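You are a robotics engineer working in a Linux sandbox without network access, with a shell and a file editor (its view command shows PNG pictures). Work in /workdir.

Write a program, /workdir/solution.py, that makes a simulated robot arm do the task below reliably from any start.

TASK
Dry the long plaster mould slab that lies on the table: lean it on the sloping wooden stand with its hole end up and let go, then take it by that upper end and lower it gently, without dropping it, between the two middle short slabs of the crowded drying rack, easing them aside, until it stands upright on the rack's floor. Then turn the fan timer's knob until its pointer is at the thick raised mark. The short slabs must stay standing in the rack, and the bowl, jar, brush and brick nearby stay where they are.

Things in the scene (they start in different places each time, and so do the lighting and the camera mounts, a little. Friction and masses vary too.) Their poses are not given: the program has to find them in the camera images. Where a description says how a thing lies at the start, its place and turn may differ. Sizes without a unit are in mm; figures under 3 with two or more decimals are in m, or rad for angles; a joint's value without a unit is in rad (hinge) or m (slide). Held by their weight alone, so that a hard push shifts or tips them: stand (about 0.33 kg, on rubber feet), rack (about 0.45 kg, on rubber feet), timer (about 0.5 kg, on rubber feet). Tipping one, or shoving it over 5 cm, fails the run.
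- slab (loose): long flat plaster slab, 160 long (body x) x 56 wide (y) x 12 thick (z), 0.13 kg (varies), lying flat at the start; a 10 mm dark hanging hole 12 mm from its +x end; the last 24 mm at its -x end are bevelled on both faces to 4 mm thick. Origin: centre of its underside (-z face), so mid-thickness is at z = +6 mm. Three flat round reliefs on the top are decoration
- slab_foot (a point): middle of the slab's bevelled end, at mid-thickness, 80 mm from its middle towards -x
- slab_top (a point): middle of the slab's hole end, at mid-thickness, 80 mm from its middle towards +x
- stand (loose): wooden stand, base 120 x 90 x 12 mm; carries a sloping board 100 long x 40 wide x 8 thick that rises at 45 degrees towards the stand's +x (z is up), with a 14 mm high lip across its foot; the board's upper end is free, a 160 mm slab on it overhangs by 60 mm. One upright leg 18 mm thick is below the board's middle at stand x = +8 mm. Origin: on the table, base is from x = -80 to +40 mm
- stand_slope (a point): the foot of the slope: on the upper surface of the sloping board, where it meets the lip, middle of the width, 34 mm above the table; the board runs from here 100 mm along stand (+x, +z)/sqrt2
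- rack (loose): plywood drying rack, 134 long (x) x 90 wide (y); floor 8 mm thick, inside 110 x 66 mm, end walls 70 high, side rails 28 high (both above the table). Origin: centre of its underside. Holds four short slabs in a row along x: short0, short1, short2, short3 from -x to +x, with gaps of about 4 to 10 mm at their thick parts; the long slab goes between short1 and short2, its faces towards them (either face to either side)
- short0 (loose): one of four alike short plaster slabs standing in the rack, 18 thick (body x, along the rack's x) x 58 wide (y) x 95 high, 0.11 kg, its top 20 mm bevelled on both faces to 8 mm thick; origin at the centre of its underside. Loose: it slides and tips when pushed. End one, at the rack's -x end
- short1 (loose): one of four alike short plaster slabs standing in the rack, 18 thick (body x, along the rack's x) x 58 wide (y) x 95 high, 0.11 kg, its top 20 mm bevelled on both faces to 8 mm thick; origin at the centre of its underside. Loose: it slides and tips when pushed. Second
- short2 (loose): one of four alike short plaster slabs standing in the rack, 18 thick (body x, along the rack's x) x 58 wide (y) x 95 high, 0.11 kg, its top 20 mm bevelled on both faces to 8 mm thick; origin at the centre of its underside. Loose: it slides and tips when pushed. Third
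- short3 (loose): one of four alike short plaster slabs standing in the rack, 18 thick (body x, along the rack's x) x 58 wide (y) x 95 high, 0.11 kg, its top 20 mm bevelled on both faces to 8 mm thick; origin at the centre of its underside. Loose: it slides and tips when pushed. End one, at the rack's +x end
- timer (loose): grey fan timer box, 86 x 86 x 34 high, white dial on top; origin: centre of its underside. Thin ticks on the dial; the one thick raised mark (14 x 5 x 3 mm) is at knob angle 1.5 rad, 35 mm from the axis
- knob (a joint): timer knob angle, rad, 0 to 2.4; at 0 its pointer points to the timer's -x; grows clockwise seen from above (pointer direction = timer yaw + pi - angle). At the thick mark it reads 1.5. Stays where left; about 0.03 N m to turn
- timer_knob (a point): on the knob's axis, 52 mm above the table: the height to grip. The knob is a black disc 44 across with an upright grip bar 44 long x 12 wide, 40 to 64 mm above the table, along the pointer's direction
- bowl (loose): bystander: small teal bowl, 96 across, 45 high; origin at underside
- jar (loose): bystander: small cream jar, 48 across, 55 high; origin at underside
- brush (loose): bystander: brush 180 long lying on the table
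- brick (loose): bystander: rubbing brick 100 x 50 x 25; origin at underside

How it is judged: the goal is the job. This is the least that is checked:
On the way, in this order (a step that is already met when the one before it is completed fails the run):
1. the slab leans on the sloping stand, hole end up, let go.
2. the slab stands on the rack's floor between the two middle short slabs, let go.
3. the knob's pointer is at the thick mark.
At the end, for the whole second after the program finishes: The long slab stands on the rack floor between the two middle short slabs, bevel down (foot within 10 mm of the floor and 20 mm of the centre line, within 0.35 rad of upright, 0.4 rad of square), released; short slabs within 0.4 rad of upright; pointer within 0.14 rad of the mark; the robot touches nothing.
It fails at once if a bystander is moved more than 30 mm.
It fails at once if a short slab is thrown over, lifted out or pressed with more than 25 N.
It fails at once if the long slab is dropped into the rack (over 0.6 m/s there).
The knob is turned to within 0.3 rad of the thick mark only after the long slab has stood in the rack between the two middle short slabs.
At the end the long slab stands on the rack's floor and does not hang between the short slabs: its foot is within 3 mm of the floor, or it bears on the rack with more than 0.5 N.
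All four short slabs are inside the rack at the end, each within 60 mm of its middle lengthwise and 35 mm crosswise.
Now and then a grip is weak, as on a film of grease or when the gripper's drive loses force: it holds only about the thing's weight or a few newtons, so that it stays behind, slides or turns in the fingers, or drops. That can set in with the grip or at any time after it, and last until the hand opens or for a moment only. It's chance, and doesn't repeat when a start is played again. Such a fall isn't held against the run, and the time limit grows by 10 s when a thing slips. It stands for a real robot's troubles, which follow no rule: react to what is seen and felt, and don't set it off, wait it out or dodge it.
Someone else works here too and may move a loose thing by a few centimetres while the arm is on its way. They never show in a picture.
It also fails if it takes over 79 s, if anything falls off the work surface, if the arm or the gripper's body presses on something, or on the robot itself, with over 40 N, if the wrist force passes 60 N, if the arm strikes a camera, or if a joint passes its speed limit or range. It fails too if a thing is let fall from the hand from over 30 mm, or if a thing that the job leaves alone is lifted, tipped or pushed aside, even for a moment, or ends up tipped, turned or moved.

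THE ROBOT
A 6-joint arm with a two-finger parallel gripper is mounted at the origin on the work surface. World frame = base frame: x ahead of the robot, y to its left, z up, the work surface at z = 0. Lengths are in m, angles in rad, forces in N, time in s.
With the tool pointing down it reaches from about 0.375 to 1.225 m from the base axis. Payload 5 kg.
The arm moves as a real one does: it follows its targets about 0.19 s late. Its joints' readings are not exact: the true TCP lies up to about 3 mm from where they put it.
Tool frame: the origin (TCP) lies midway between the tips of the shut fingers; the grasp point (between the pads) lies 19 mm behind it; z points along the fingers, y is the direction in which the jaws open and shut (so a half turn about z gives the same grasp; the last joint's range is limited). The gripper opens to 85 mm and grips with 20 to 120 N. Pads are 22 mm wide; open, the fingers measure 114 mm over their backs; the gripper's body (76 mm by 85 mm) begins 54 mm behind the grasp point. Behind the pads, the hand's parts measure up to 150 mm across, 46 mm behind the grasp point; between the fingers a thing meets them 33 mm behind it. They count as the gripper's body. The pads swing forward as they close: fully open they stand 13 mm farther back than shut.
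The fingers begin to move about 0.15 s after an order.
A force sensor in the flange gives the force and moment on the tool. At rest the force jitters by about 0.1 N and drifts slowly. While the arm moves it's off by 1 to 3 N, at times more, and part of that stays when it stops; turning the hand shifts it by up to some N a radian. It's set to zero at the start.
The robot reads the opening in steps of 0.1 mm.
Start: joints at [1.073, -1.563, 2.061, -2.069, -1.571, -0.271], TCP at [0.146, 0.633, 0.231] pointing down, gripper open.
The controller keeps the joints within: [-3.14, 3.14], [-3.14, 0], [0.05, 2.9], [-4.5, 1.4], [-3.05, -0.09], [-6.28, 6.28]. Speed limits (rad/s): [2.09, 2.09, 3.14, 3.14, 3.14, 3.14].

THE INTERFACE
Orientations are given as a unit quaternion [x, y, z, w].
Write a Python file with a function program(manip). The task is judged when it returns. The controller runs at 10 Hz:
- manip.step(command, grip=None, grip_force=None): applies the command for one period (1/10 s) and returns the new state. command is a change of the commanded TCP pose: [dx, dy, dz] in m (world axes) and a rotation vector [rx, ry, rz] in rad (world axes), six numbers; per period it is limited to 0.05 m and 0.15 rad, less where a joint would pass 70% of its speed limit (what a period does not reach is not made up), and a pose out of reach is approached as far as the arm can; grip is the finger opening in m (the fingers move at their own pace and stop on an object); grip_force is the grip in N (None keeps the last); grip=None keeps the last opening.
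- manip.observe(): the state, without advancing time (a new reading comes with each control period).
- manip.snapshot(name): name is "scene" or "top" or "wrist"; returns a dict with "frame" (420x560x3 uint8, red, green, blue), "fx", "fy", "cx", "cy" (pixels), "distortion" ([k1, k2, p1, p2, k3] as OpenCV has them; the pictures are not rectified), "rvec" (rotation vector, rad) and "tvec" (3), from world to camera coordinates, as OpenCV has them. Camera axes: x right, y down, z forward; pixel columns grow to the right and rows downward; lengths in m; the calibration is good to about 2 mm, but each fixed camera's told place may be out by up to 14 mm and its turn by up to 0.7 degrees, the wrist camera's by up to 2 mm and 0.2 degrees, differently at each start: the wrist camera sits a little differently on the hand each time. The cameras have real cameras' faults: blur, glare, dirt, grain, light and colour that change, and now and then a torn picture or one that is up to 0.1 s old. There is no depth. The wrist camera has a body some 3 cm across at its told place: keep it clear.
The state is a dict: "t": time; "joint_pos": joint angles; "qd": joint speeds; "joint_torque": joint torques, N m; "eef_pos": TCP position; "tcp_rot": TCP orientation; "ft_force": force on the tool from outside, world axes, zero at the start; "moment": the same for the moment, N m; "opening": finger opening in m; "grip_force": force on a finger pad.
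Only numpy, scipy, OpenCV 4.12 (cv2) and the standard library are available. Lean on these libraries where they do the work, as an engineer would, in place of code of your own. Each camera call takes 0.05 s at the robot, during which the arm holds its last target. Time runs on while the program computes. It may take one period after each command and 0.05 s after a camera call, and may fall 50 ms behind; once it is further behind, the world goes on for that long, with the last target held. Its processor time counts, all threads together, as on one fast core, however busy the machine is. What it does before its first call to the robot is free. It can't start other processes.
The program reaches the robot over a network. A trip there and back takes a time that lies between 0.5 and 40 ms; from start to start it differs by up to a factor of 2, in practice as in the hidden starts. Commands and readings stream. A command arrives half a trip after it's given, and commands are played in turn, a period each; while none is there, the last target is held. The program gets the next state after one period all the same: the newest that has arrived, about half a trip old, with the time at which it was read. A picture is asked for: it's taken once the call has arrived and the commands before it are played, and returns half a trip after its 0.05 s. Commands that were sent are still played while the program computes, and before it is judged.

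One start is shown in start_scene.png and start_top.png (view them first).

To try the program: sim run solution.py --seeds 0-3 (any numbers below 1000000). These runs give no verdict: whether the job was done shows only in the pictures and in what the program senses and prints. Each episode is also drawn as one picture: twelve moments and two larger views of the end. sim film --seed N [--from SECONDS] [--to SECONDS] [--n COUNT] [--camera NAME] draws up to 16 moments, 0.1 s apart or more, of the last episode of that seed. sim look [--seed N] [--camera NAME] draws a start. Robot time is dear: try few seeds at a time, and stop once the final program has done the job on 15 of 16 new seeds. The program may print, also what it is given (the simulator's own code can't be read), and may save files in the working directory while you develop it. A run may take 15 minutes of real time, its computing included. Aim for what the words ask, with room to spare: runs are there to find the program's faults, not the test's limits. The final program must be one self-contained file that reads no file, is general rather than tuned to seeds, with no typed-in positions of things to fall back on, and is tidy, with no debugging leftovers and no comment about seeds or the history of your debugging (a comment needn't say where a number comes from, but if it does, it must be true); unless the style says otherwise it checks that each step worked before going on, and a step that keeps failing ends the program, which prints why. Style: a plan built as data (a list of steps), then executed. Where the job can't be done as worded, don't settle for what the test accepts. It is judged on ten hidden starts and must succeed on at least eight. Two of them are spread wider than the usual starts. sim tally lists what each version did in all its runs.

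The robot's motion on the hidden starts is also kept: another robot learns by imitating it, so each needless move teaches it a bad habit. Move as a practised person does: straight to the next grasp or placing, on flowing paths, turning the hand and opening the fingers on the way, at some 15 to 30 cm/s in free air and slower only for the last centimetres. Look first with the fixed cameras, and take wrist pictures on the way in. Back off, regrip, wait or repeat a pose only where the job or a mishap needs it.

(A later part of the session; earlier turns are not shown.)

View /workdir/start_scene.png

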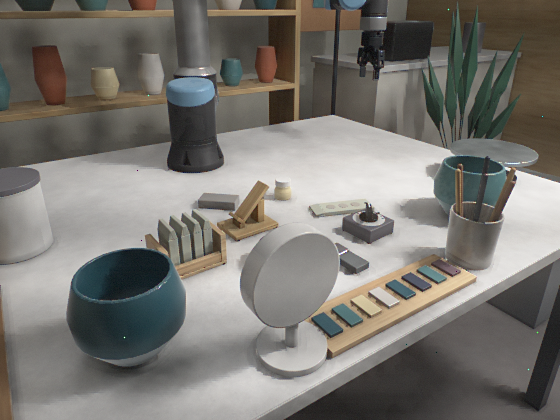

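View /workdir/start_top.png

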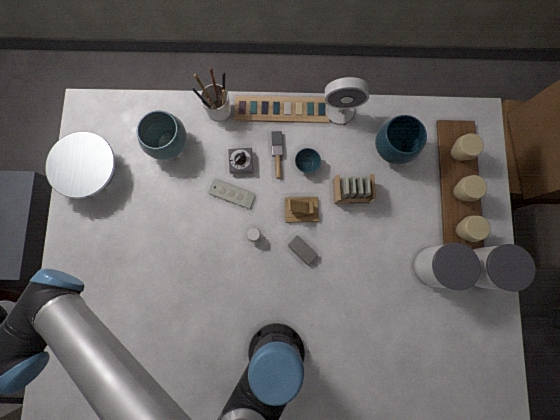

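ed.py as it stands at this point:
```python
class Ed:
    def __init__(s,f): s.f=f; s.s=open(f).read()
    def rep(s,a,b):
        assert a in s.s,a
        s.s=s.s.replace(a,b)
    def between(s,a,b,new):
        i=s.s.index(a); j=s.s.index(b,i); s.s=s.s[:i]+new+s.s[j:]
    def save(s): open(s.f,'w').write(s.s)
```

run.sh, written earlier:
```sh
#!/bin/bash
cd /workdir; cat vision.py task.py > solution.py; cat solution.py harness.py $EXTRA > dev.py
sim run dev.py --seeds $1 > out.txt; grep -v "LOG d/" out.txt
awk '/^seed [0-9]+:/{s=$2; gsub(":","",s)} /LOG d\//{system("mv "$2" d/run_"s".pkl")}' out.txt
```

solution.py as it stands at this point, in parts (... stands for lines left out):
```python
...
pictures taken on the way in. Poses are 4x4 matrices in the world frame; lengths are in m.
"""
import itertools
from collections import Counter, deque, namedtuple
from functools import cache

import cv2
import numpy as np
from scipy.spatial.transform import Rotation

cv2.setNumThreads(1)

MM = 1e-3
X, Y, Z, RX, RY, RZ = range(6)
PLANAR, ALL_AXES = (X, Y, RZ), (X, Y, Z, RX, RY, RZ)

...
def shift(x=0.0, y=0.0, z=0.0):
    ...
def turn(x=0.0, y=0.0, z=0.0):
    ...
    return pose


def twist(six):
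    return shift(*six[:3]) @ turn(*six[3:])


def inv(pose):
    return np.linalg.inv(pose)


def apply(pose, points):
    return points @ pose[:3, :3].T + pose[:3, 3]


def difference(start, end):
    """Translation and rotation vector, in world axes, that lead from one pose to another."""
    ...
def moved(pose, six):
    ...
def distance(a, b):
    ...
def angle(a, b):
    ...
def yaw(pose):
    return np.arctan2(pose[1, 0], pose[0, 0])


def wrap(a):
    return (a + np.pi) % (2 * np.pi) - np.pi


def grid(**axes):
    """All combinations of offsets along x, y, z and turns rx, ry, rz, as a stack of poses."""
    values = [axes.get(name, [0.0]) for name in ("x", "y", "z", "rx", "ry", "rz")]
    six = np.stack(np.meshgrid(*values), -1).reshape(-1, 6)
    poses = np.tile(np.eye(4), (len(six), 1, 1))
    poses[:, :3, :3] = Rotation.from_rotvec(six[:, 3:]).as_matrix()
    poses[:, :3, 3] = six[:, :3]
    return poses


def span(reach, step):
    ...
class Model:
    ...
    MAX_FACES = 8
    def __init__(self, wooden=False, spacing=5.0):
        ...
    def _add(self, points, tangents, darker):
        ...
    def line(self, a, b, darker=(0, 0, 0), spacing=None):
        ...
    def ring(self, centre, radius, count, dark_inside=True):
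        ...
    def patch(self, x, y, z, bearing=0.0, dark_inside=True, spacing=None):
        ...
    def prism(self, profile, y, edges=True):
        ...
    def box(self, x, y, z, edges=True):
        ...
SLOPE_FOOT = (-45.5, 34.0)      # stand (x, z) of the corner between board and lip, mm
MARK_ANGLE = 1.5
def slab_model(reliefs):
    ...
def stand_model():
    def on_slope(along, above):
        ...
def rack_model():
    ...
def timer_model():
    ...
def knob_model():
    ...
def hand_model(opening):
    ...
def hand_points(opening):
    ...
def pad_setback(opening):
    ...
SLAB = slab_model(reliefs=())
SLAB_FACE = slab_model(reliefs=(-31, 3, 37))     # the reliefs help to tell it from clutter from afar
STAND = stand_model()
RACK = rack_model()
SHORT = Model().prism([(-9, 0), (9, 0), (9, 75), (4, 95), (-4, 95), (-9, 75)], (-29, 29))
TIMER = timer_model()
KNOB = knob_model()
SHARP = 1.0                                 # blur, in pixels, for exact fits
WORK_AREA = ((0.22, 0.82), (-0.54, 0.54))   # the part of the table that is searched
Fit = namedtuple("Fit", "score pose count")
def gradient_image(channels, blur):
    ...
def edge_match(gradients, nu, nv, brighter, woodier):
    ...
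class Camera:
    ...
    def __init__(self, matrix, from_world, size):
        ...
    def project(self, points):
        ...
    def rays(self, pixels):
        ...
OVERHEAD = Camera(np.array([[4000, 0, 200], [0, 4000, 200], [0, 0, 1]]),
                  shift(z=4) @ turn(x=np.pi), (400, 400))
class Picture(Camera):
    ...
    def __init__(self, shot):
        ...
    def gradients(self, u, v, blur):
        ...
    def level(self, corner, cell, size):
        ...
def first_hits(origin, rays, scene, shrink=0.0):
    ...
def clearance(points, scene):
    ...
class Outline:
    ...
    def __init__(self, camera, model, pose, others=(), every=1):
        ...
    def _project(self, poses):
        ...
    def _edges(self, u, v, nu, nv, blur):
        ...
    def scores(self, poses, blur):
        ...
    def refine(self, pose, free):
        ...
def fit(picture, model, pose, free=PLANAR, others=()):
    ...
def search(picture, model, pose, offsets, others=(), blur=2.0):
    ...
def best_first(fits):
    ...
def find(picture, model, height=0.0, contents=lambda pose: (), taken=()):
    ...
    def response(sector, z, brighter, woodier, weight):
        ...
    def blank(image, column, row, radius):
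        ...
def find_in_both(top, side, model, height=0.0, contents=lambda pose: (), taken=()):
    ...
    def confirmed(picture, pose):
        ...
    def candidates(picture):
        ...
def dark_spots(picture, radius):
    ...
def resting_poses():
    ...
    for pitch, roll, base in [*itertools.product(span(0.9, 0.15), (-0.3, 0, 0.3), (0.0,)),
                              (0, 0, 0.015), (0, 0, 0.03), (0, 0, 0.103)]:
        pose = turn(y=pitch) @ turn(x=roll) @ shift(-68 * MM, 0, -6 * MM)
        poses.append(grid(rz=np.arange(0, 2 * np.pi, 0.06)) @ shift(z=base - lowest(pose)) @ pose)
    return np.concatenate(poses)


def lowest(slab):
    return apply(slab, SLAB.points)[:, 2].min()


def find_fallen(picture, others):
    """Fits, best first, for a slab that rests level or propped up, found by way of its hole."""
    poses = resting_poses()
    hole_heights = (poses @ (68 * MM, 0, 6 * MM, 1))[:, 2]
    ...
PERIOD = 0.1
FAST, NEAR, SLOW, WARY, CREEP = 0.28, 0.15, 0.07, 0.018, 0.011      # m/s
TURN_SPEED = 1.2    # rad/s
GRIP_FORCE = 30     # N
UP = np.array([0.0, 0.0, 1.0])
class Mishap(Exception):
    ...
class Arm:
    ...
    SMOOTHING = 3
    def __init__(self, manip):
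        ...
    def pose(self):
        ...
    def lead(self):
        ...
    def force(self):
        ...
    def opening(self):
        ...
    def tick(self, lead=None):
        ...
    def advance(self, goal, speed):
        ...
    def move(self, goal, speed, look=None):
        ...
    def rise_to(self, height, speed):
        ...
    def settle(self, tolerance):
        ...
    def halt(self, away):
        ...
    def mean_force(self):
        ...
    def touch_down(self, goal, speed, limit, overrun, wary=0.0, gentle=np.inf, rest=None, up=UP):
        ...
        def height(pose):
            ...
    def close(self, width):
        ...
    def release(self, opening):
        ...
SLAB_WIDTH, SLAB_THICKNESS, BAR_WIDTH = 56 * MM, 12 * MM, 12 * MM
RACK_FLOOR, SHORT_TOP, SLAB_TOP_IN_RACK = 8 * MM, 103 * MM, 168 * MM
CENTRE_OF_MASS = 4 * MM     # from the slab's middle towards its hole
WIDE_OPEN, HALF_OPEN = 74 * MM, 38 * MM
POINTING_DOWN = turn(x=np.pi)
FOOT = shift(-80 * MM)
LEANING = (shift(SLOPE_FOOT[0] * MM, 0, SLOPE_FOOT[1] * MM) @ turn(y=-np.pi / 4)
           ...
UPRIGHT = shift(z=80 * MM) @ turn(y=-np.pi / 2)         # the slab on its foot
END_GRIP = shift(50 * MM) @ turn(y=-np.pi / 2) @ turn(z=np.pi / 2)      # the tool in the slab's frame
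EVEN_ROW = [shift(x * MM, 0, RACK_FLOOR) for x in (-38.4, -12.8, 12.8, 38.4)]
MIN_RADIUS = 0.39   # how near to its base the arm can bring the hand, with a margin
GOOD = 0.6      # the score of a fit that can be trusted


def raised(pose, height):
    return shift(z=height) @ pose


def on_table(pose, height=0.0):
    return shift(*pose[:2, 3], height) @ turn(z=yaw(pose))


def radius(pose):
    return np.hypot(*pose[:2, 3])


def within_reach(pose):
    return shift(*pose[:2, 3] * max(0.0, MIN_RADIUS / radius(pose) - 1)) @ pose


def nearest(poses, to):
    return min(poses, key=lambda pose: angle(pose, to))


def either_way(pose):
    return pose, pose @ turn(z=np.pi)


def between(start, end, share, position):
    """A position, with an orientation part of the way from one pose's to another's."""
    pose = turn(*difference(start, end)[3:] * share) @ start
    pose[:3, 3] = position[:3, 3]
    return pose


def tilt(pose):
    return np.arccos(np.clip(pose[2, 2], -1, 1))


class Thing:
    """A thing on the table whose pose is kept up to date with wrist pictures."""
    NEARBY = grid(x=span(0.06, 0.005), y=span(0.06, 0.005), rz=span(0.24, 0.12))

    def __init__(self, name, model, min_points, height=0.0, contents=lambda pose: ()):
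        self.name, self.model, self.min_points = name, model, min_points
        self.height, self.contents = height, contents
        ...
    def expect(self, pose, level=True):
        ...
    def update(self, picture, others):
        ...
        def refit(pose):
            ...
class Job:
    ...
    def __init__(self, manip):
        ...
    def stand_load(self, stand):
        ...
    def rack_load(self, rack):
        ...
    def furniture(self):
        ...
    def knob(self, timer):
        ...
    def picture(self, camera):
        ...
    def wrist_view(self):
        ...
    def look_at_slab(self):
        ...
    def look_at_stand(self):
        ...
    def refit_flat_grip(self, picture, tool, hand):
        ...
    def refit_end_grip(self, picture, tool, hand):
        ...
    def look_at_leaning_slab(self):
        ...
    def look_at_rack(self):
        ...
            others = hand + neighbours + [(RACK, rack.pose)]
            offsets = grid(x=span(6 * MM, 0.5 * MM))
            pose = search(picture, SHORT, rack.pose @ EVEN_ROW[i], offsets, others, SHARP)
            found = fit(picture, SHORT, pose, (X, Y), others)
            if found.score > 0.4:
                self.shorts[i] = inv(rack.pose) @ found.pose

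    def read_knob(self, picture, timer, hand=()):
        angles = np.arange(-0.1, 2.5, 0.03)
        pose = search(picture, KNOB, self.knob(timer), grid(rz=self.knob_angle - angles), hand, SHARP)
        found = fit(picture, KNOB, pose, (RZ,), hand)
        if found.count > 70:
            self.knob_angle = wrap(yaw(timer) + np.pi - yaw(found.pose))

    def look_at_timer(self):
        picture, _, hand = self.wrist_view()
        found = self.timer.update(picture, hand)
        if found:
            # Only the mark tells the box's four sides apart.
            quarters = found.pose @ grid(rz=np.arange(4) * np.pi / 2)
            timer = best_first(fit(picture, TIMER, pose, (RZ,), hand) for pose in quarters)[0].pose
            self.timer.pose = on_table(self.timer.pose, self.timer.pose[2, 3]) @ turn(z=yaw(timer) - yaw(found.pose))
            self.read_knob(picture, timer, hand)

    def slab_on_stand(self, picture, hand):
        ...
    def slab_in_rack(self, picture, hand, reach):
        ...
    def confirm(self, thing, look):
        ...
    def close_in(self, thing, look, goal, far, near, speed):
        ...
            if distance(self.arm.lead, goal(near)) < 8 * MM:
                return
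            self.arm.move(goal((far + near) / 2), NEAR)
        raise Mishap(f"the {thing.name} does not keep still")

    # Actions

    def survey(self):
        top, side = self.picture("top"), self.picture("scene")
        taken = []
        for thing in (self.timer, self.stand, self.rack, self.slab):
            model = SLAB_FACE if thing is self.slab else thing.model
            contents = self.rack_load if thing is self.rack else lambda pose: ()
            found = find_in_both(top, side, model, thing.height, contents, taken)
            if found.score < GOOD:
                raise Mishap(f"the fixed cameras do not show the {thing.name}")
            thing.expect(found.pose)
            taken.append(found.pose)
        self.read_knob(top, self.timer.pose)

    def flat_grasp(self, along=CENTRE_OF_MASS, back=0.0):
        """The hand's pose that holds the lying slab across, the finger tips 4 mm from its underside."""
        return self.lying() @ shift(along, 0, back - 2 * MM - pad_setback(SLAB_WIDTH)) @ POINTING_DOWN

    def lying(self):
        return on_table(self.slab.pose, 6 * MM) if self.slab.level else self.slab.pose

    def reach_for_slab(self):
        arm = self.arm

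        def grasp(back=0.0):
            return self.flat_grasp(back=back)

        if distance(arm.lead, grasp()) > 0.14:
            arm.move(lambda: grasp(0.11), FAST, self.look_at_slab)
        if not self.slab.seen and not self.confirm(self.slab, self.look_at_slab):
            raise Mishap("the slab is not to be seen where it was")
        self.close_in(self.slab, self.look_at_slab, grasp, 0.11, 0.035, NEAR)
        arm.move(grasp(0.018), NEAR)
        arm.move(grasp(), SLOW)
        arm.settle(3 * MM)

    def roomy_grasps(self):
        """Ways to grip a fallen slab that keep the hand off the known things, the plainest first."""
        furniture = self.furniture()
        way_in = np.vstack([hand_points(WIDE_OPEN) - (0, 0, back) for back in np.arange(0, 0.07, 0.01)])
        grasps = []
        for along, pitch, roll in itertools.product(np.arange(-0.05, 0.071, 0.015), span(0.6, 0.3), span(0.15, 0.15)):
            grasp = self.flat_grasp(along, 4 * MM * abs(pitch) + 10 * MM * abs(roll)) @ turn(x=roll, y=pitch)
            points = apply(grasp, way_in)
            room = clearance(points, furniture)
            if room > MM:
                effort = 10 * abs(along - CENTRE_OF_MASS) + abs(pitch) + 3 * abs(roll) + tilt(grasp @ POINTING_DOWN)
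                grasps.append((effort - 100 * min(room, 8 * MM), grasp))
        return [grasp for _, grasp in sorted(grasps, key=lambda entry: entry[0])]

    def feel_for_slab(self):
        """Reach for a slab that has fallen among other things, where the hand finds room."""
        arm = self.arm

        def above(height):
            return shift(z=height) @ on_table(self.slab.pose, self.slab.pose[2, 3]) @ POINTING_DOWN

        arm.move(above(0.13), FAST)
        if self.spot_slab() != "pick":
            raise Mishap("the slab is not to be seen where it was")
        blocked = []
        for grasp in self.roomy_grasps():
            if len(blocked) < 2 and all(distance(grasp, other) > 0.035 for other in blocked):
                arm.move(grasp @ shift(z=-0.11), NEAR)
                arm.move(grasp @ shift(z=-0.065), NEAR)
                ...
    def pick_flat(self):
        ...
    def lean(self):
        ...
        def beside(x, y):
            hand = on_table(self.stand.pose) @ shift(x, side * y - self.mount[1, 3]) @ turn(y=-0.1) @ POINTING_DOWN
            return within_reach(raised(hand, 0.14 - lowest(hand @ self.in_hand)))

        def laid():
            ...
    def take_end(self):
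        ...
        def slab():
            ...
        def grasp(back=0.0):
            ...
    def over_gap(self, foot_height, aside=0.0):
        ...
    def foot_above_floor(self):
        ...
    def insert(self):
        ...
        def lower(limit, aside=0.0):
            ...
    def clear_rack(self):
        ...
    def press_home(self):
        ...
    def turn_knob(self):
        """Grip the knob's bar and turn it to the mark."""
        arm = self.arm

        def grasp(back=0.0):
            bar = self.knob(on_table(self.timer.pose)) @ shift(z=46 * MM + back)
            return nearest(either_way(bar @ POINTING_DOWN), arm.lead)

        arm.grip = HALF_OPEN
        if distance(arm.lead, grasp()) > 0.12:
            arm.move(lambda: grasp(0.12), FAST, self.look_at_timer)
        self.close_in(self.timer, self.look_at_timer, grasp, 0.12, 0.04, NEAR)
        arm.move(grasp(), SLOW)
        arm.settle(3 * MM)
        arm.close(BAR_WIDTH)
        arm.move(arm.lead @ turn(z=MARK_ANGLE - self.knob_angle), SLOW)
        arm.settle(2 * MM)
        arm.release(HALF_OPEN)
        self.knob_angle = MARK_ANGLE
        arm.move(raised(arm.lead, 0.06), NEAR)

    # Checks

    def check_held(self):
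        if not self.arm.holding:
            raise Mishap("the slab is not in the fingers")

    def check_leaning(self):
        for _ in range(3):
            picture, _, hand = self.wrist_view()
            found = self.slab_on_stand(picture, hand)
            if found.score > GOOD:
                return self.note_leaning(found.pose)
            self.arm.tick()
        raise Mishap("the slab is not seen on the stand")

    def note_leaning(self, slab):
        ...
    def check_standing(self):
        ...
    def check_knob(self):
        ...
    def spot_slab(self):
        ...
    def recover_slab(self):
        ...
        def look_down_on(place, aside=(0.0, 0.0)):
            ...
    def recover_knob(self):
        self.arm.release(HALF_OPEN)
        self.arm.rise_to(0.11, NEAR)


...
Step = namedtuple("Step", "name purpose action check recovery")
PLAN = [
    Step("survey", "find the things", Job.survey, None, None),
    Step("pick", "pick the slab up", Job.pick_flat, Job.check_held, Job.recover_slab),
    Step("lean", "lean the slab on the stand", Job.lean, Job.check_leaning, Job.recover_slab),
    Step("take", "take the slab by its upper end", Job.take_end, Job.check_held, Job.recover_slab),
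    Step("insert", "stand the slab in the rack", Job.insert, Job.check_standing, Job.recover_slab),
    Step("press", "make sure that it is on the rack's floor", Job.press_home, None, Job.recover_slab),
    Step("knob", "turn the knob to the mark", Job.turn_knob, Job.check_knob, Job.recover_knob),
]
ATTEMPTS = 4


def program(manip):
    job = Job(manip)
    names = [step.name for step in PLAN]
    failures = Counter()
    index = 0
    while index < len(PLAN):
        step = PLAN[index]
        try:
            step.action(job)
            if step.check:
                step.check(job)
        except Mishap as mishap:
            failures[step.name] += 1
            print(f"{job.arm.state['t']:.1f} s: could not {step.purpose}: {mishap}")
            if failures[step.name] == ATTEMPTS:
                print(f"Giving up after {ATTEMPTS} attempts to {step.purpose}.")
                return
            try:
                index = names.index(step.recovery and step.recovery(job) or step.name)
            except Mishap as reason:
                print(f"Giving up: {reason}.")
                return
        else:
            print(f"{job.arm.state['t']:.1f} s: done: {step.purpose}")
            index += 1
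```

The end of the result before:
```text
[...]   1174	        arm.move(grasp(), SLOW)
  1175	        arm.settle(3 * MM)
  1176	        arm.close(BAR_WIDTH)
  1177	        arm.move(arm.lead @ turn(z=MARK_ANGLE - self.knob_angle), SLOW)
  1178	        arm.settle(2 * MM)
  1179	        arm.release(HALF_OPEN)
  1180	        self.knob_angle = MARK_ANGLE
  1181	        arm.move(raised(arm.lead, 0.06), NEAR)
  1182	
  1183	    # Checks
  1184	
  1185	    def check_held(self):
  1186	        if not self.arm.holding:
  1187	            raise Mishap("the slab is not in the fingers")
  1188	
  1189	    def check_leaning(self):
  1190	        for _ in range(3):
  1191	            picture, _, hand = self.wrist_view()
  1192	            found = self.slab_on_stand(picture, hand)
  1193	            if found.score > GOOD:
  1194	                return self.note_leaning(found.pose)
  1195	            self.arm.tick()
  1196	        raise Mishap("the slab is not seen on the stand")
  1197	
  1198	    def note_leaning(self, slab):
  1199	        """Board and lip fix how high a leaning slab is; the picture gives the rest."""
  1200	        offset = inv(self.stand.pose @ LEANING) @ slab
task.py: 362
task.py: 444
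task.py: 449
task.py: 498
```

```bash
cd /workdir && python3 - <<'E'
from ed import *
import re
e=Ed('solution.py')
# gather the pose helpers in one place
i=e.s.index("def raised(pose"); j=e.s.index("class Thing:")
helpers=e.s[i:j]; e.s=e.s[:i]+e.s[j:]
k=helpers.index("def within_reach"); l=helpers.index("def nearest(")
reach=helpers[k:l]; helpers=helpers[:k]+helpers[l:]
e.rep("def grid(**axes):",helpers+"def grid(**axes):")
e.rep("class Thing:",reach+"class Thing:")
e.s=re.sub(r"\bradius\((pose|self\.stand|slab\(\))",r"from_base(\1",e.s)
e.rep("def inv(pose):\n    return np.linalg.inv(pose)\n\n\n","")
e.rep("import numpy as np\n","import numpy as np\nfrom numpy.linalg import inv\n")
e.rep("def on_table(pose, height=0.0):\n",'def on_table(pose, height=0.0):\n    """The level pose with the same place and yaw."""\n')
e.rep("def either_way(pose):\n",'def either_way(pose):\n    """A pose and its half turn about z."""\n')
e.rep("def within_reach(pose):\n",'def within_reach(pose):\n    """The pose, moved outwards if it is too near the robot\'s base."""\n')
e.rep("def lowest(slab):\n",'def lowest(slab):\n    """The height of a posed slab\'s lowest point."""\n')
e.rep('''        if found.count > 70:
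            self.knob_angle = wrap(yaw(timer) + np.pi - yaw(found.pose))
''','''        readable = found.count > 70 and found.score > 0.4
        if readable:
            self.knob_angle = wrap(yaw(timer) + np.pi - yaw(found.pose))
        return readable
''')
e.rep('''    def read_knob(self, picture, timer, hand=()):
''','''    def read_knob(self, picture, timer, hand=()):
        """Update the knob's angle, and say whether the picture showed it."""
''')
e.rep('''            self.timer.pose = on_table(self.timer.pose, self.timer.pose[2, 3]) @ turn(z=yaw(timer) - yaw(found.pose))
            self.read_knob(picture, timer, hand)
''','''            self.timer.pose = self.timer.pose @ turn(z=yaw(timer) - yaw(found.pose))
            self.timer.steady &= self.read_knob(picture, timer, hand)
''')
e.rep('''        self.arm.rise_to(0.11, NEAR)
''','''        self.arm.rise_to(0.11 if self.timer.steady else 0.22, NEAR)
''')
e.rep('''        if distance(arm.lead, grasp()) > 0.12:
''','''        if not self.timer.steady:
''')
e.rep('''        grasps = []
        for along, pitch, roll in itertools.product(np.arange(-0.05, 0.071, 0.015), span(0.6, 0.3), span(0.15, 0.15)):
            grasp = self.flat_grasp(along, 4 * MM * abs(pitch) + 10 * MM * abs(roll)) @ turn(x=roll, y=pitch)
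            points = apply(grasp, way_in)
            room = clearance(points, furniture)
            if room > MM:
                effort = 10 * abs(along - CENTRE_OF_MASS) + abs(pitch) + 3 * abs(roll) + tilt(grasp @ POINTING_DOWN)
                grasps.append((effort - 100 * min(room, 8 * MM), grasp))
''','''        places = np.arange(-0.05, 0.071, 0.015)
        grasps = []
        for along, pitch, roll in itertools.product(places, span(0.6, 0.3), span(0.15, 0.15)):
            back = 4 * MM * abs(pitch) + 10 * MM * abs(roll)
            grasp = self.flat_grasp(along, back) @ turn(x=roll, y=pitch)
            room = clearance(apply(grasp, way_in), furniture)
            if room > MM:
                effort = 10 * abs(along - CENTRE_OF_MASS) + abs(pitch) + 3 * abs(roll)
                grasps.append((effort + tilt(grasp @ POINTING_DOWN) - 100 * min(room, 8 * MM), grasp))
''')
e.rep('''
        def above(height):
            return shift(z=height) @ on_table(self.slab.pose, self.slab.pose[2, 3]) @ POINTING_DOWN

        arm.move(above(0.13), FAST)
''','''        arm.move(within_reach(on_table(self.slab.pose, self.slab.pose[2, 3] + 0.13) @ POINTING_DOWN), FAST)
''')
e.rep('''            hand = on_table(self.stand.pose) @ shift(x, side * y - self.mount[1, 3]) @ turn(y=-0.1) @ POINTING_DOWN
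''','''            place = on_table(self.stand.pose) @ shift(x, side * y - self.mount[1, 3])
            hand = place @ turn(y=-0.1) @ POINTING_DOWN
''')
e.rep('''    def reach_for_slab(self):
''','''    def reach_for_slab(self):
        """Bring the open fingers down on either side of the slab's centre of mass."""
''')
e.rep('''    def survey(self):
''','''    def survey(self):
        """Find the things roughly with the fixed cameras."""
''')
e.rep("                return self.note_leaning(found.pose)\n","                self.note_leaning(found.pose)\n                return\n")
e.rep('''    def check_held(self):
        if not self.arm.holding:
            raise Mishap("the slab is not in the fingers")
''','''    def check_held(self):
        if abs(self.arm.opening - self.arm.holding) > 4 * MM:
            raise Mishap("the slab is not in the fingers")
''') if 0 else 0
e.rep('''            try:
                index = names.index(step.recovery and step.recovery(job) or step.name)
            except Mishap as reason:
                print(f"Giving up: {reason}.")
                return
''','''            try:
                resume = step.recovery(job) if step.recovery else None
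            except Mishap as reason:
                print(f"Giving up: {reason}.")
                return
            index = names.index(resume or step.name)
''')
e.rep("def program(manip):\n",'def program(manip):\n    """Work through the plan; after a mishap, go on from the step that the scene calls for."""\n')
e.save()
E
sed -i 's/cat vision.py task.py > solution.py; //' run.sh; rm vision.py task.py; awk 'length>110{print FNR}' solution.py; sed -n '/^class Arm/,/def look_at_timer/p;/# Checks/,$p' solution.py
cat > moved.py <<'E'

_survey=Job.survey
def _sv(job):
    _survey(job); rng=np.random.default_rng(int(job.stand.pose[0,3]*1e5))
    for t in (job.stand,job.rack,job.timer):
        a=rng.uniform(0,6.28); t.pose=shift(.035*np.cos(a),.035*np.sin(a))@t.pose@turn(z=rng.uniform(-.15,.15))
PLAN[0]=PLAN[0]._replace(action=_sv)
E
EXTRA=moved.py ./run.sh 20-23 | grep -v -e printed -e drawn -e "done: [flmp]" | sed 's/(forces.*limit)//'
```

```text
class Arm:
    """Flowing motion: a lead pose runs along straight legs and the command is its running mean."""
    SMOOTHING = 3

    def __init__(self, manip):
        self.manip = manip
        self.state = manip.observe()
        self.commanded = self.pose
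        self.trail = deque([self.pose] * self.SMOOTHING, self.SMOOTHING)
        self.forces = deque([self.force], 4)
        self.grip = None
        self.holding = None             # the width of what the fingers hold
        self.last_held = self.pose      # where they last held it

    @property
    def pose(self):
        pose = shift(*self.state["eef_pos"])
        pose[:3, :3] = Rotation.from_quat(self.state["tcp_rot"]).as_matrix()
        return pose

    @property
    def lead(self):
        return self.trail[-1]

    @property
    def force(self):
        return np.array(self.state["ft_force"])

    @property
    def opening(self):
        return self.state["opening"]

    def tick(self, lead=None):
        """One control period. Raises a mishap if the fingers shut on what they were holding."""
        self.trail.append(self.lead if lead is None else lead)
        command = np.mean([difference(self.commanded, pose) for pose in self.trail], axis=0)
        command /= max(1, np.linalg.norm(command[:3]) / 0.049, np.linalg.norm(command[3:]) / 0.148)
        self.commanded = moved(self.commanded, command)
        self.state = self.manip.step(command, self.grip, GRIP_FORCE)
        self.forces.append(self.force)
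        if self.holding and self.opening < self.holding - 6 * MM:
            self.holding = None
            raise Mishap("the fingers lost their hold")
        if self.holding and self.state["grip_force"] > 0.5:
            self.last_held = self.pose

    def advance(self, goal, speed):
        """One period towards a goal; returns how many more it takes the lead pose to get there."""
        gap = difference(self.lead, goal)
        duration = max(np.linalg.norm(gap[:3]) / speed, np.linalg.norm(gap[3:]) / TURN_SPEED)
        periods = max(1, round(duration / PERIOD))
        self.tick(moved(self.lead, gap / periods))
        return periods - 1

    def move(self, goal, speed, look=None):
        """Lead the hand to a pose, or to what a function gives as the looks on the way update it.

        It returns while the hand is still moving, so that the next leg joins on.
        """
        for period in itertools.count(1):
            to_go = self.advance(goal() if callable(goal) else goal, speed)
            if not to_go:
                return
            if look and period % 2 == 0 and to_go < 5:
                look()

    def rise_to(self, height, speed):
        if self.lead[2, 3] < height:
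            self.move(raised(self.lead, height - self.lead[2, 3]), speed)

    def settle(self, tolerance):
        """Let the hand catch up, making up for anything that the controller's limits cut off."""
        for _ in range(15):
            before = self.pose
            if distance(before, self.lead) < tolerance and angle(before, self.lead) < 10 * tolerance:
                return
            all_sent = np.allclose(self.commanded, self.trail[0]) and np.allclose(self.trail[0], self.lead)
            self.tick()
            if all_sent and distance(before, self.pose) + 0.1 * angle(before, self.pose) < 0.15 * MM:
                self.commanded = self.pose

    def halt(self, away):
        """Stop where the hand is now. A brief order to go `away` takes up the arm's lag."""
        stop = self.pose
        self.trail.extend([shift(*away * 3 * MM) @ stop] * self.SMOOTHING)
        self.tick()
        self.trail.extend([shift(*away * 0.3 * MM) @ stop] * self.SMOOTHING)

    def mean_force(self):
        return np.median(self.forces, axis=0)

    def touch_down(self, goal, speed, limit, overrun, wary=0.0, gentle=np.inf, rest=None, up=UP):
        """Sink towards a pose where contact is expected, slowing to a creep, until it is felt.

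        Contact is a force of `limit`, or a lasting one of `gentle` past the goal, over the sensor's
        reading at `rest`. From `wary` above the goal the hand is slow enough to stop on something
        unexpected. Returns False if there is none by `overrun` past the goal.
        """
        def height(pose):
            return (pose[:3, 3] - goal[:3, 3]) @ up

        felt = False
        while not felt and height(self.pose) > -overrun and height(self.lead) > -overrun - 5 * MM:
            ahead = height(self.lead)
            pace = min(max(3 * (ahead - MM), CREEP), max(4 * (ahead - wary), WARY), speed)
            self.tick(shift(*up * (ahead - pace * PERIOD)) @ goal)
            if rest is None and angle(self.pose, goal) < 0.08:
                rest = self.mean_force()
            if rest is not None:
                felt = ((self.force - rest) @ up > limit
                        or height(self.pose) < 0 and (self.mean_force() - rest) @ up > gentle)
        self.halt(up)
        return felt

    def close(self, width):
        """Grip a thing of a known width."""
        self.grip = 0.0
        for period in range(15):
            before = self.opening
            self.tick()
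            if period >= 2 and abs(before - self.opening) < 0.5 * MM and before < width + 4 * MM:
                break
        if abs(self.opening - width) > 4 * MM:
            raise Mishap(f"the fingers closed to {self.opening / MM:.0f} mm, not {width / MM:.0f} mm")
        self.holding = width

    def release(self, opening):
        """Open the fingers and return as soon as they are clear."""
        clear = min(self.opening + 6 * MM, opening - 2 * MM)
        self.holding, self.grip = None, opening
        for _ in range(10):
            self.tick()
            if self.opening > clear:
                return


# ------------------------------------------------------------------------------------------ job

SLAB_WIDTH, SLAB_THICKNESS, BAR_WIDTH = 56 * MM, 12 * MM, 12 * MM
RACK_FLOOR, SHORT_TOP, SLAB_TOP_IN_RACK = 8 * MM, 103 * MM, 168 * MM
CENTRE_OF_MASS = 4 * MM     # from the slab's middle towards its hole
WIDE_OPEN, HALF_OPEN = 74 * MM, 38 * MM
POINTING_DOWN = turn(x=np.pi)
FOOT = shift(-80 * MM)
LEANING = (shift(SLOPE_FOOT[0] * MM, 0, SLOPE_FOOT[1] * MM) @ turn(y=-np.pi / 4)
           @ shift(80 * MM, 0, 6 * MM))                 # the slab in the stand's frame
UPRIGHT = shift(z=80 * MM) @ turn(y=-np.pi / 2)         # the slab on its foot
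END_GRIP = shift(50 * MM) @ turn(y=-np.pi / 2) @ turn(z=np.pi / 2)      # the tool in the slab's frame
EVEN_ROW = [shift(x * MM, 0, RACK_FLOOR) for x in (-38.4, -12.8, 12.8, 38.4)]
MIN_RADIUS = 0.39   # how near to its base the arm can bring the hand, with a margin
GOOD = 0.6      # the score of a fit that can be trusted


def within_reach(pose):
    """The pose, moved outwards if it is too near the robot's base."""
    return shift(*pose[:2, 3] * max(0.0, MIN_RADIUS / from_base(pose) - 1)) @ pose


class Thing:
    """A thing on the table whose pose is kept up to date with wrist pictures."""
    NEARBY = grid(x=span(0.06, 0.005), y=span(0.06, 0.005), rz=span(0.24, 0.12))

    def __init__(self, name, model, min_points, height=0.0, contents=lambda pose: ()):
        self.name, self.model, self.min_points = name, model, min_points
        self.height, self.contents = height, contents
        self.expect(None)

    def expect(self, pose, level=True):
        """Start afresh from a rough pose; a thing that is not `level` may lie on something."""
        self.pose, self.level = pose, level
        self.seen = self.steady = False

    def update(self, picture, others):
        """Refit the pose and return the fit, if the picture shows the thing.

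        It is steady once two pictures in a row agree.
        """
        def refit(pose):
            return fit(picture, self.model, pose, (X, Y, Z, RZ) if self.level else ALL_AXES,
                       [*others, *self.contents(pose)])

        self.steady = False
        found = refit(self.pose)
        if found.count < self.min_points:
            return None
        if not self.seen or found.score < 0.75 or distance(found.pose, self.pose) > 6 * MM:
            start = search(picture, self.model, self.pose, self.NEARBY,
                           [*others, *self.contents(self.pose)], 3.0)
            found = best_first([found, refit(start)])[0]
        found = refit(found.pose)
        pose, lift = found.pose, found.pose[2, 3] - self.height
        if found.score < GOOD or found.count < self.min_points or self.level and abs(lift) > 0.02:
            return None
        if self.level:
            # A picture gives distance less well than the table's height does.
            ray = pose[:3, 3] - picture.centre
            pose = shift(*ray * (-0.7 * lift / ray[2])) @ pose
        change = np.abs(difference(self.pose, pose))
        self.steady = self.seen and np.all(change < (2 * MM, 2 * MM, 4 * MM, 0.06, 0.06, 0.03))
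        self.pose, self.seen = pose, True
        return found


class Job:
    """What is known of the scene, and the actions and checks that the plan is made of."""

    def __init__(self, manip):
        self.manip = manip
        self.arm = Arm(manip)
        self.mount = inv(self.arm.pose) @ self.picture("wrist").pose
        self.home = self.arm.pose
        self.shorts = list(EVEN_ROW)        # in the rack's frame
        self.on_stand = None                # the slab in the stand's frame, while it leans there
        self.in_hand = None                 # the slab in the tool frame, while it is held
        self.in_rack = None                 # the slab in the rack's frame, once it is there
        self.fallen = False                 # whether the slab has been dropped among the other things
        self.seated = False                 # whether it was felt to reach the rack's floor
        self.knob_angle = 0.0
        self.slab = Thing("slab", SLAB, 95, 6 * MM)
        self.stand = Thing("stand", STAND, 60, contents=self.stand_load)
        self.rack = Thing("rack", RACK, 120, contents=self.rack_load)
        self.timer = Thing("timer", TIMER, 130, contents=lambda pose: [(KNOB, self.knob(pose))])

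    def stand_load(self, stand):
        return [] if self.on_stand is None else [(SLAB, stand @ self.on_stand)]

    def rack_load(self, rack):
        return [(SHORT, rack @ short) for short in self.shorts]

    def furniture(self):
        things = (self.stand, self.rack, self.timer)
        return [body for thing in things for body in [(thing.model, thing.pose), *thing.contents(thing.pose)]]

    def knob(self, timer):
        return timer @ turn(z=np.pi - self.knob_angle)

    # Looking

    def picture(self, camera):
        return Picture(self.manip.snapshot(camera))

    def wrist_view(self):
        """A wrist picture, the hand's pose in it, and the hand as an obstacle to sight."""
        picture = self.picture("wrist")
        tool = picture.pose @ inv(self.mount)
        return picture, tool, [(hand_model(self.arm.opening), tool)]

    def look_at_slab(self):
        picture, _, hand = self.wrist_view()
        self.slab.update(picture, hand)

    def look_at_stand(self):
        picture, tool, hand = self.wrist_view()
        self.refit_flat_grip(picture, tool, hand)
        self.stand.update(picture, hand + [(SLAB, tool @ self.in_hand)])

    def refit_flat_grip(self, picture, tool, hand):
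        """Find out whether the slab has slid or turned between fingers that hold it across."""
        pose, free = tool @ self.in_hand, (X, Y, Z, RY, RZ)
        found = fit(picture, SLAB, pose, free, hand)
        if found.score < 0.75:
            slips = grid(x=span(0.04, 0.003), z=span(0.009, 0.003), ry=span(0.8, 0.08))
            slipped = fit(picture, SLAB, search(picture, SLAB, pose, slips, hand, 3.0), free, hand)
            found = best_first([found, slipped])[0]
        if found.score > 0.7 and (distance(pose, found.pose) > 6 * MM or angle(pose, found.pose) > 0.1):
            self.in_hand = inv(tool) @ found.pose

    def refit_end_grip(self, picture, tool, hand):
        """Find out whether the slab has slid down between fingers that hold its upper end."""
        pose = tool @ self.in_hand
        depth = inv(self.in_hand)[0, 3] - END_GRIP[0, 3]
        slides = np.arange(depth - 28 * MM, depth + 4 * MM, MM)
        offsets = grid(x=slides, z=span(2 * MM, 0.5 * MM), y=span(1.5 * MM, 1.5 * MM))
        scores = Outline(picture, SLAB, pose, hand).scores(pose @ offsets, SHARP)
        slide = offsets[scores.argmax(), 0, 3]
        unslid = scores[np.abs(offsets[:, 0, 3]) < 5 * MM].max()
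        if scores.max() > max(unslid + 0.1, 0.5):
            self.in_hand = self.in_hand @ shift(slide)

    def look_at_leaning_slab(self):
        picture, _, hand = self.wrist_view()
        stand = self.stand.update(picture, hand)
        if stand:
            others = hand + [(STAND, stand.pose)]
            offsets = grid(y=span(8 * MM, MM), z=span(4 * MM, MM))
            pose = search(picture, SLAB, self.stand.pose @ self.on_stand, offsets, others)
            found = fit(picture, SLAB, pose, (Y, Z), others)
            if found.score > GOOD:
                self.on_stand = inv(self.stand.pose) @ found.pose

    def look_at_rack(self):
        picture, tool, hand = self.wrist_view()
        self.refit_end_grip(picture, tool, hand)
        hand = hand + [(SLAB, tool @ self.in_hand)]
        rack = self.rack.update(picture, hand)
        for i in (1, 2) if rack else ():
            neighbours = [body for k, body in enumerate(self.rack_load(rack.pose)) if k != i]
            others = hand + neighbours + [(RACK, rack.pose)]
            offsets = grid(x=span(6 * MM, 0.5 * MM))
            pose = search(picture, SHORT, rack.pose @ EVEN_ROW[i], offsets, others, SHARP)
            found = fit(picture, SHORT, pose, (X, Y), others)
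            if found.score > 0.4:
                self.shorts[i] = inv(rack.pose) @ found.pose

    def read_knob(self, picture, timer, hand=()):
        """Update the knob's angle, and say whether the picture showed it."""
        angles = np.arange(-0.1, 2.5, 0.03)
        pose = search(picture, KNOB, self.knob(timer), grid(rz=self.knob_angle - angles), hand, SHARP)
        found = fit(picture, KNOB, pose, (RZ,), hand)
        readable = found.count > 70 and found.score > 0.4
        if readable:
            self.knob_angle = wrap(yaw(timer) + np.pi - yaw(found.pose))
        return readable

    def look_at_timer(self):
    # Checks

    def check_held(self):
        if not self.arm.holding:
            raise Mishap("the slab is not in the fingers")

    def check_leaning(self):
        for _ in range(3):
            picture, _, hand = self.wrist_view()
            found = self.slab_on_stand(picture, hand)
            if found.score > GOOD:
                self.note_leaning(found.pose)
                return
            self.arm.tick()
        raise Mishap("the slab is not seen on the stand")

    def note_leaning(self, slab):
        """Board and lip fix how high a leaning slab is; the picture gives the rest."""
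        offset = inv(self.stand.pose @ LEANING) @ slab
        along = offset[0, 3] if offset[0, 3] > 7 * MM else 0.0
        self.on_stand = LEANING @ shift(along, offset[1, 3]) @ turn(z=yaw(offset))

    def check_standing(self):
        for _ in range(3):
            picture, _, hand = self.wrist_view()
            if self.slab_in_rack(picture, hand, 0.01).score > GOOD:
                return
            self.arm.tick()
        raise Mishap("the slab is not seen standing in the rack")

    def check_knob(self):
        self.timer.expect(self.timer.pose)
        if not self.confirm(self.timer, self.look_at_timer):
            raise Mishap("the timer is not to be seen")
        if abs(self.knob_angle - MARK_ANGLE) > 0.07:
            raise Mishap(f"the knob stands at {self.knob_angle:.2f} rad")
        self.arm.settle(3 * MM)

    # Recovery: each returns the name of the step to go on with, or None to try the same again

    def spot_slab(self):
        """The step to go on with if a wrist picture shows where the slab has got to."""
        self.arm.settle(3 * MM)
        picture, _, hand = self.wrist_view()
        for thing in (self.stand, self.rack):
            if distance(on_table(self.arm.pose), thing.pose) < 0.16:
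                thing.update(picture, hand)
        leaning = self.slab_on_stand(picture, hand)
        if leaning.score > 0.72 and leaning.count > 70:
            self.note_leaning(leaning.pose)
            return "take"
        fallen = find_fallen(picture, hand + self.furniture())
        if fallen and fallen[0].score > 0.7:
            pose = fallen[0].pose
            level = tilt(pose) < 0.06 and pose[2, 3] < 0.012
            self.fallen |= not level or distance(pose, self.slab.pose) > 0.02
            self.slab.expect(on_table(pose, 6 * MM) if level else pose, level)
            return "pick"
        if self.in_rack is not None:
            standing = self.slab_in_rack(picture, hand, 0.08)
            if standing.score > 0.7 and standing.count > 30:
                self.in_rack = inv(self.rack.pose) @ standing.pose
                return "press"
        return None

    def recover_slab(self):
        """Look for a slab that is no longer in the fingers: from here, from above, then from afar."""
        arm = self.arm
        if arm.holding:
            return None
        lost = arm.pose if self.in_hand is None else arm.last_held @ self.in_hand
        if self.in_rack is not None and distance(on_table(lost), on_table(self.rack.pose)) > 0.04:
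            self.in_rack = None
        if self.in_rack is not None:
            if arm.lead[2, 3] < arm.pose[2, 3]:
                arm.halt(UP)
            self.clear_rack()
        elif self.in_hand is None:
            arm.release(WIDE_OPEN)
            arm.move(arm.lead @ shift(z=-0.04), NEAR)
        self.in_hand = self.on_stand = None
        arm.release(WIDE_OPEN)

        def look_down_on(place, aside=(0.0, 0.0)):
            arm.rise_to(0.16, FAST)
            above = shift(*place[:2, 3], 0.27) @ turn(z=yaw(arm.lead)) @ shift(*aside)
            arm.move(within_reach(above @ POINTING_DOWN), FAST)
            return self.spot_slab()

        step = self.spot_slab() or look_down_on(lost) or look_down_on(lost, (-0.08, 0.12))
        if not step:
            arm.move(raised(self.home, 0.07), FAST)
            arm.settle(0.02)
            found = find_in_both(self.picture("top"), self.picture("scene"), SLAB, 6 * MM,
                                 taken=[self.timer.pose, self.rack.pose])
            step = look_down_on(found.pose)
        if not step:
            raise Mishap("the slab is not to be seen in a pose that it can be taken from")
        return step

    def recover_knob(self):
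        self.arm.release(HALF_OPEN)
        self.arm.rise_to(0.11 if self.timer.steady else 0.22, NEAR)


# ----------------------------------------------------------------------------------------- plan

Step = namedtuple("Step", "name purpose action check recovery")

PLAN = [
    Step("survey", "find the things", Job.survey, None, None),
    Step("pick", "pick the slab up", Job.pick_flat, Job.check_held, Job.recover_slab),
    Step("lean", "lean the slab on the stand", Job.lean, Job.check_leaning, Job.recover_slab),
    Step("take", "take the slab by its upper end", Job.take_end, Job.check_held, Job.recover_slab),
    Step("insert", "stand the slab in the rack", Job.insert, Job.check_standing, Job.recover_slab),
    Step("press", "make sure that it is on the rack's floor", Job.press_home, None, Job.recover_slab),
    Step("knob", "turn the knob to the mark", Job.turn_knob, Job.check_knob, Job.recover_knob),
]
ATTEMPTS = 4


def program(manip):
    """Work through the plan; after a mishap, go on from the step that the scene calls for."""
    job = Job(manip)
    names = [step.name for step in PLAN]
    failures = Counter()
    index = 0
    while index < len(PLAN):
        step = PLAN[index]
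        try:
            step.action(job)
            if step.check:
                step.check(job)
        except Mishap as mishap:
            failures[step.name] += 1
            print(f"{job.arm.state['t']:.1f} s: could not {step.purpose}: {mishap}")
            if failures[step.name] == ATTEMPTS:
                print(f"Giving up after {ATTEMPTS} attempts to {step.purpose}.")
                return
            try:
                resume = step.recovery(job) if step.recovery else None
            except Mishap as reason:
                print(f"Giving up: {reason}.")
                return
            index = names.index(resume or step.name)
        else:
            print(f"{job.arm.state['t']:.1f} s: done: {step.purpose}")
            index += 1
seed 20: ran (32.6 s, 0.76 s of it while the program computed)
  peaks : {'wrist_N': 24.45, 'joint_speed': 0.41}; upsets: ['slab was moved 26 mm at 2.3 s']
    13.9 s: done: take the slab by its upper end
    14.0 s: could not stand the slab in the rack: the fingers lost their hold
    17.6 s: done: take the slab by its upper end
    24.6 s: done: stand the slab in the rack
    31.3 s: done: turn the knob to the mark
seed 21: ran (27.77 s, 0.72 s of it while the program computed)
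  peaks : {'wrist_N': 14.72, 'joint_speed': 0.42}
    13.1 s: done: take the slab by its upper end
    19.9 s: done: stand the slab in the rack
    26.4 s: done: turn the knob to the mark
seed 22: ran (30.24 s, 0.71 s of it while the program computed)
  peaks : {'wrist_N': 26.5, 'joint_speed': 0.39}
    14.8 s: done: take the slab by its upper end
    22.1 s: done: stand the slab in the rack
    28.9 s: done: turn the knob to the mark
seed 23: ran (28.47 s, 0.62 s of it while the program computed)
  peaks : {'wrist_N': 17.01, 'joint_speed': 0.38}; upsets: ['slab was moved 27 mm at 2.0 s']
    13.4 s: done: take the slab by its upper end
    20.7 s: done: stand the slab in the rack
    27.2 s: done: turn the knob to the mark
4 run
```

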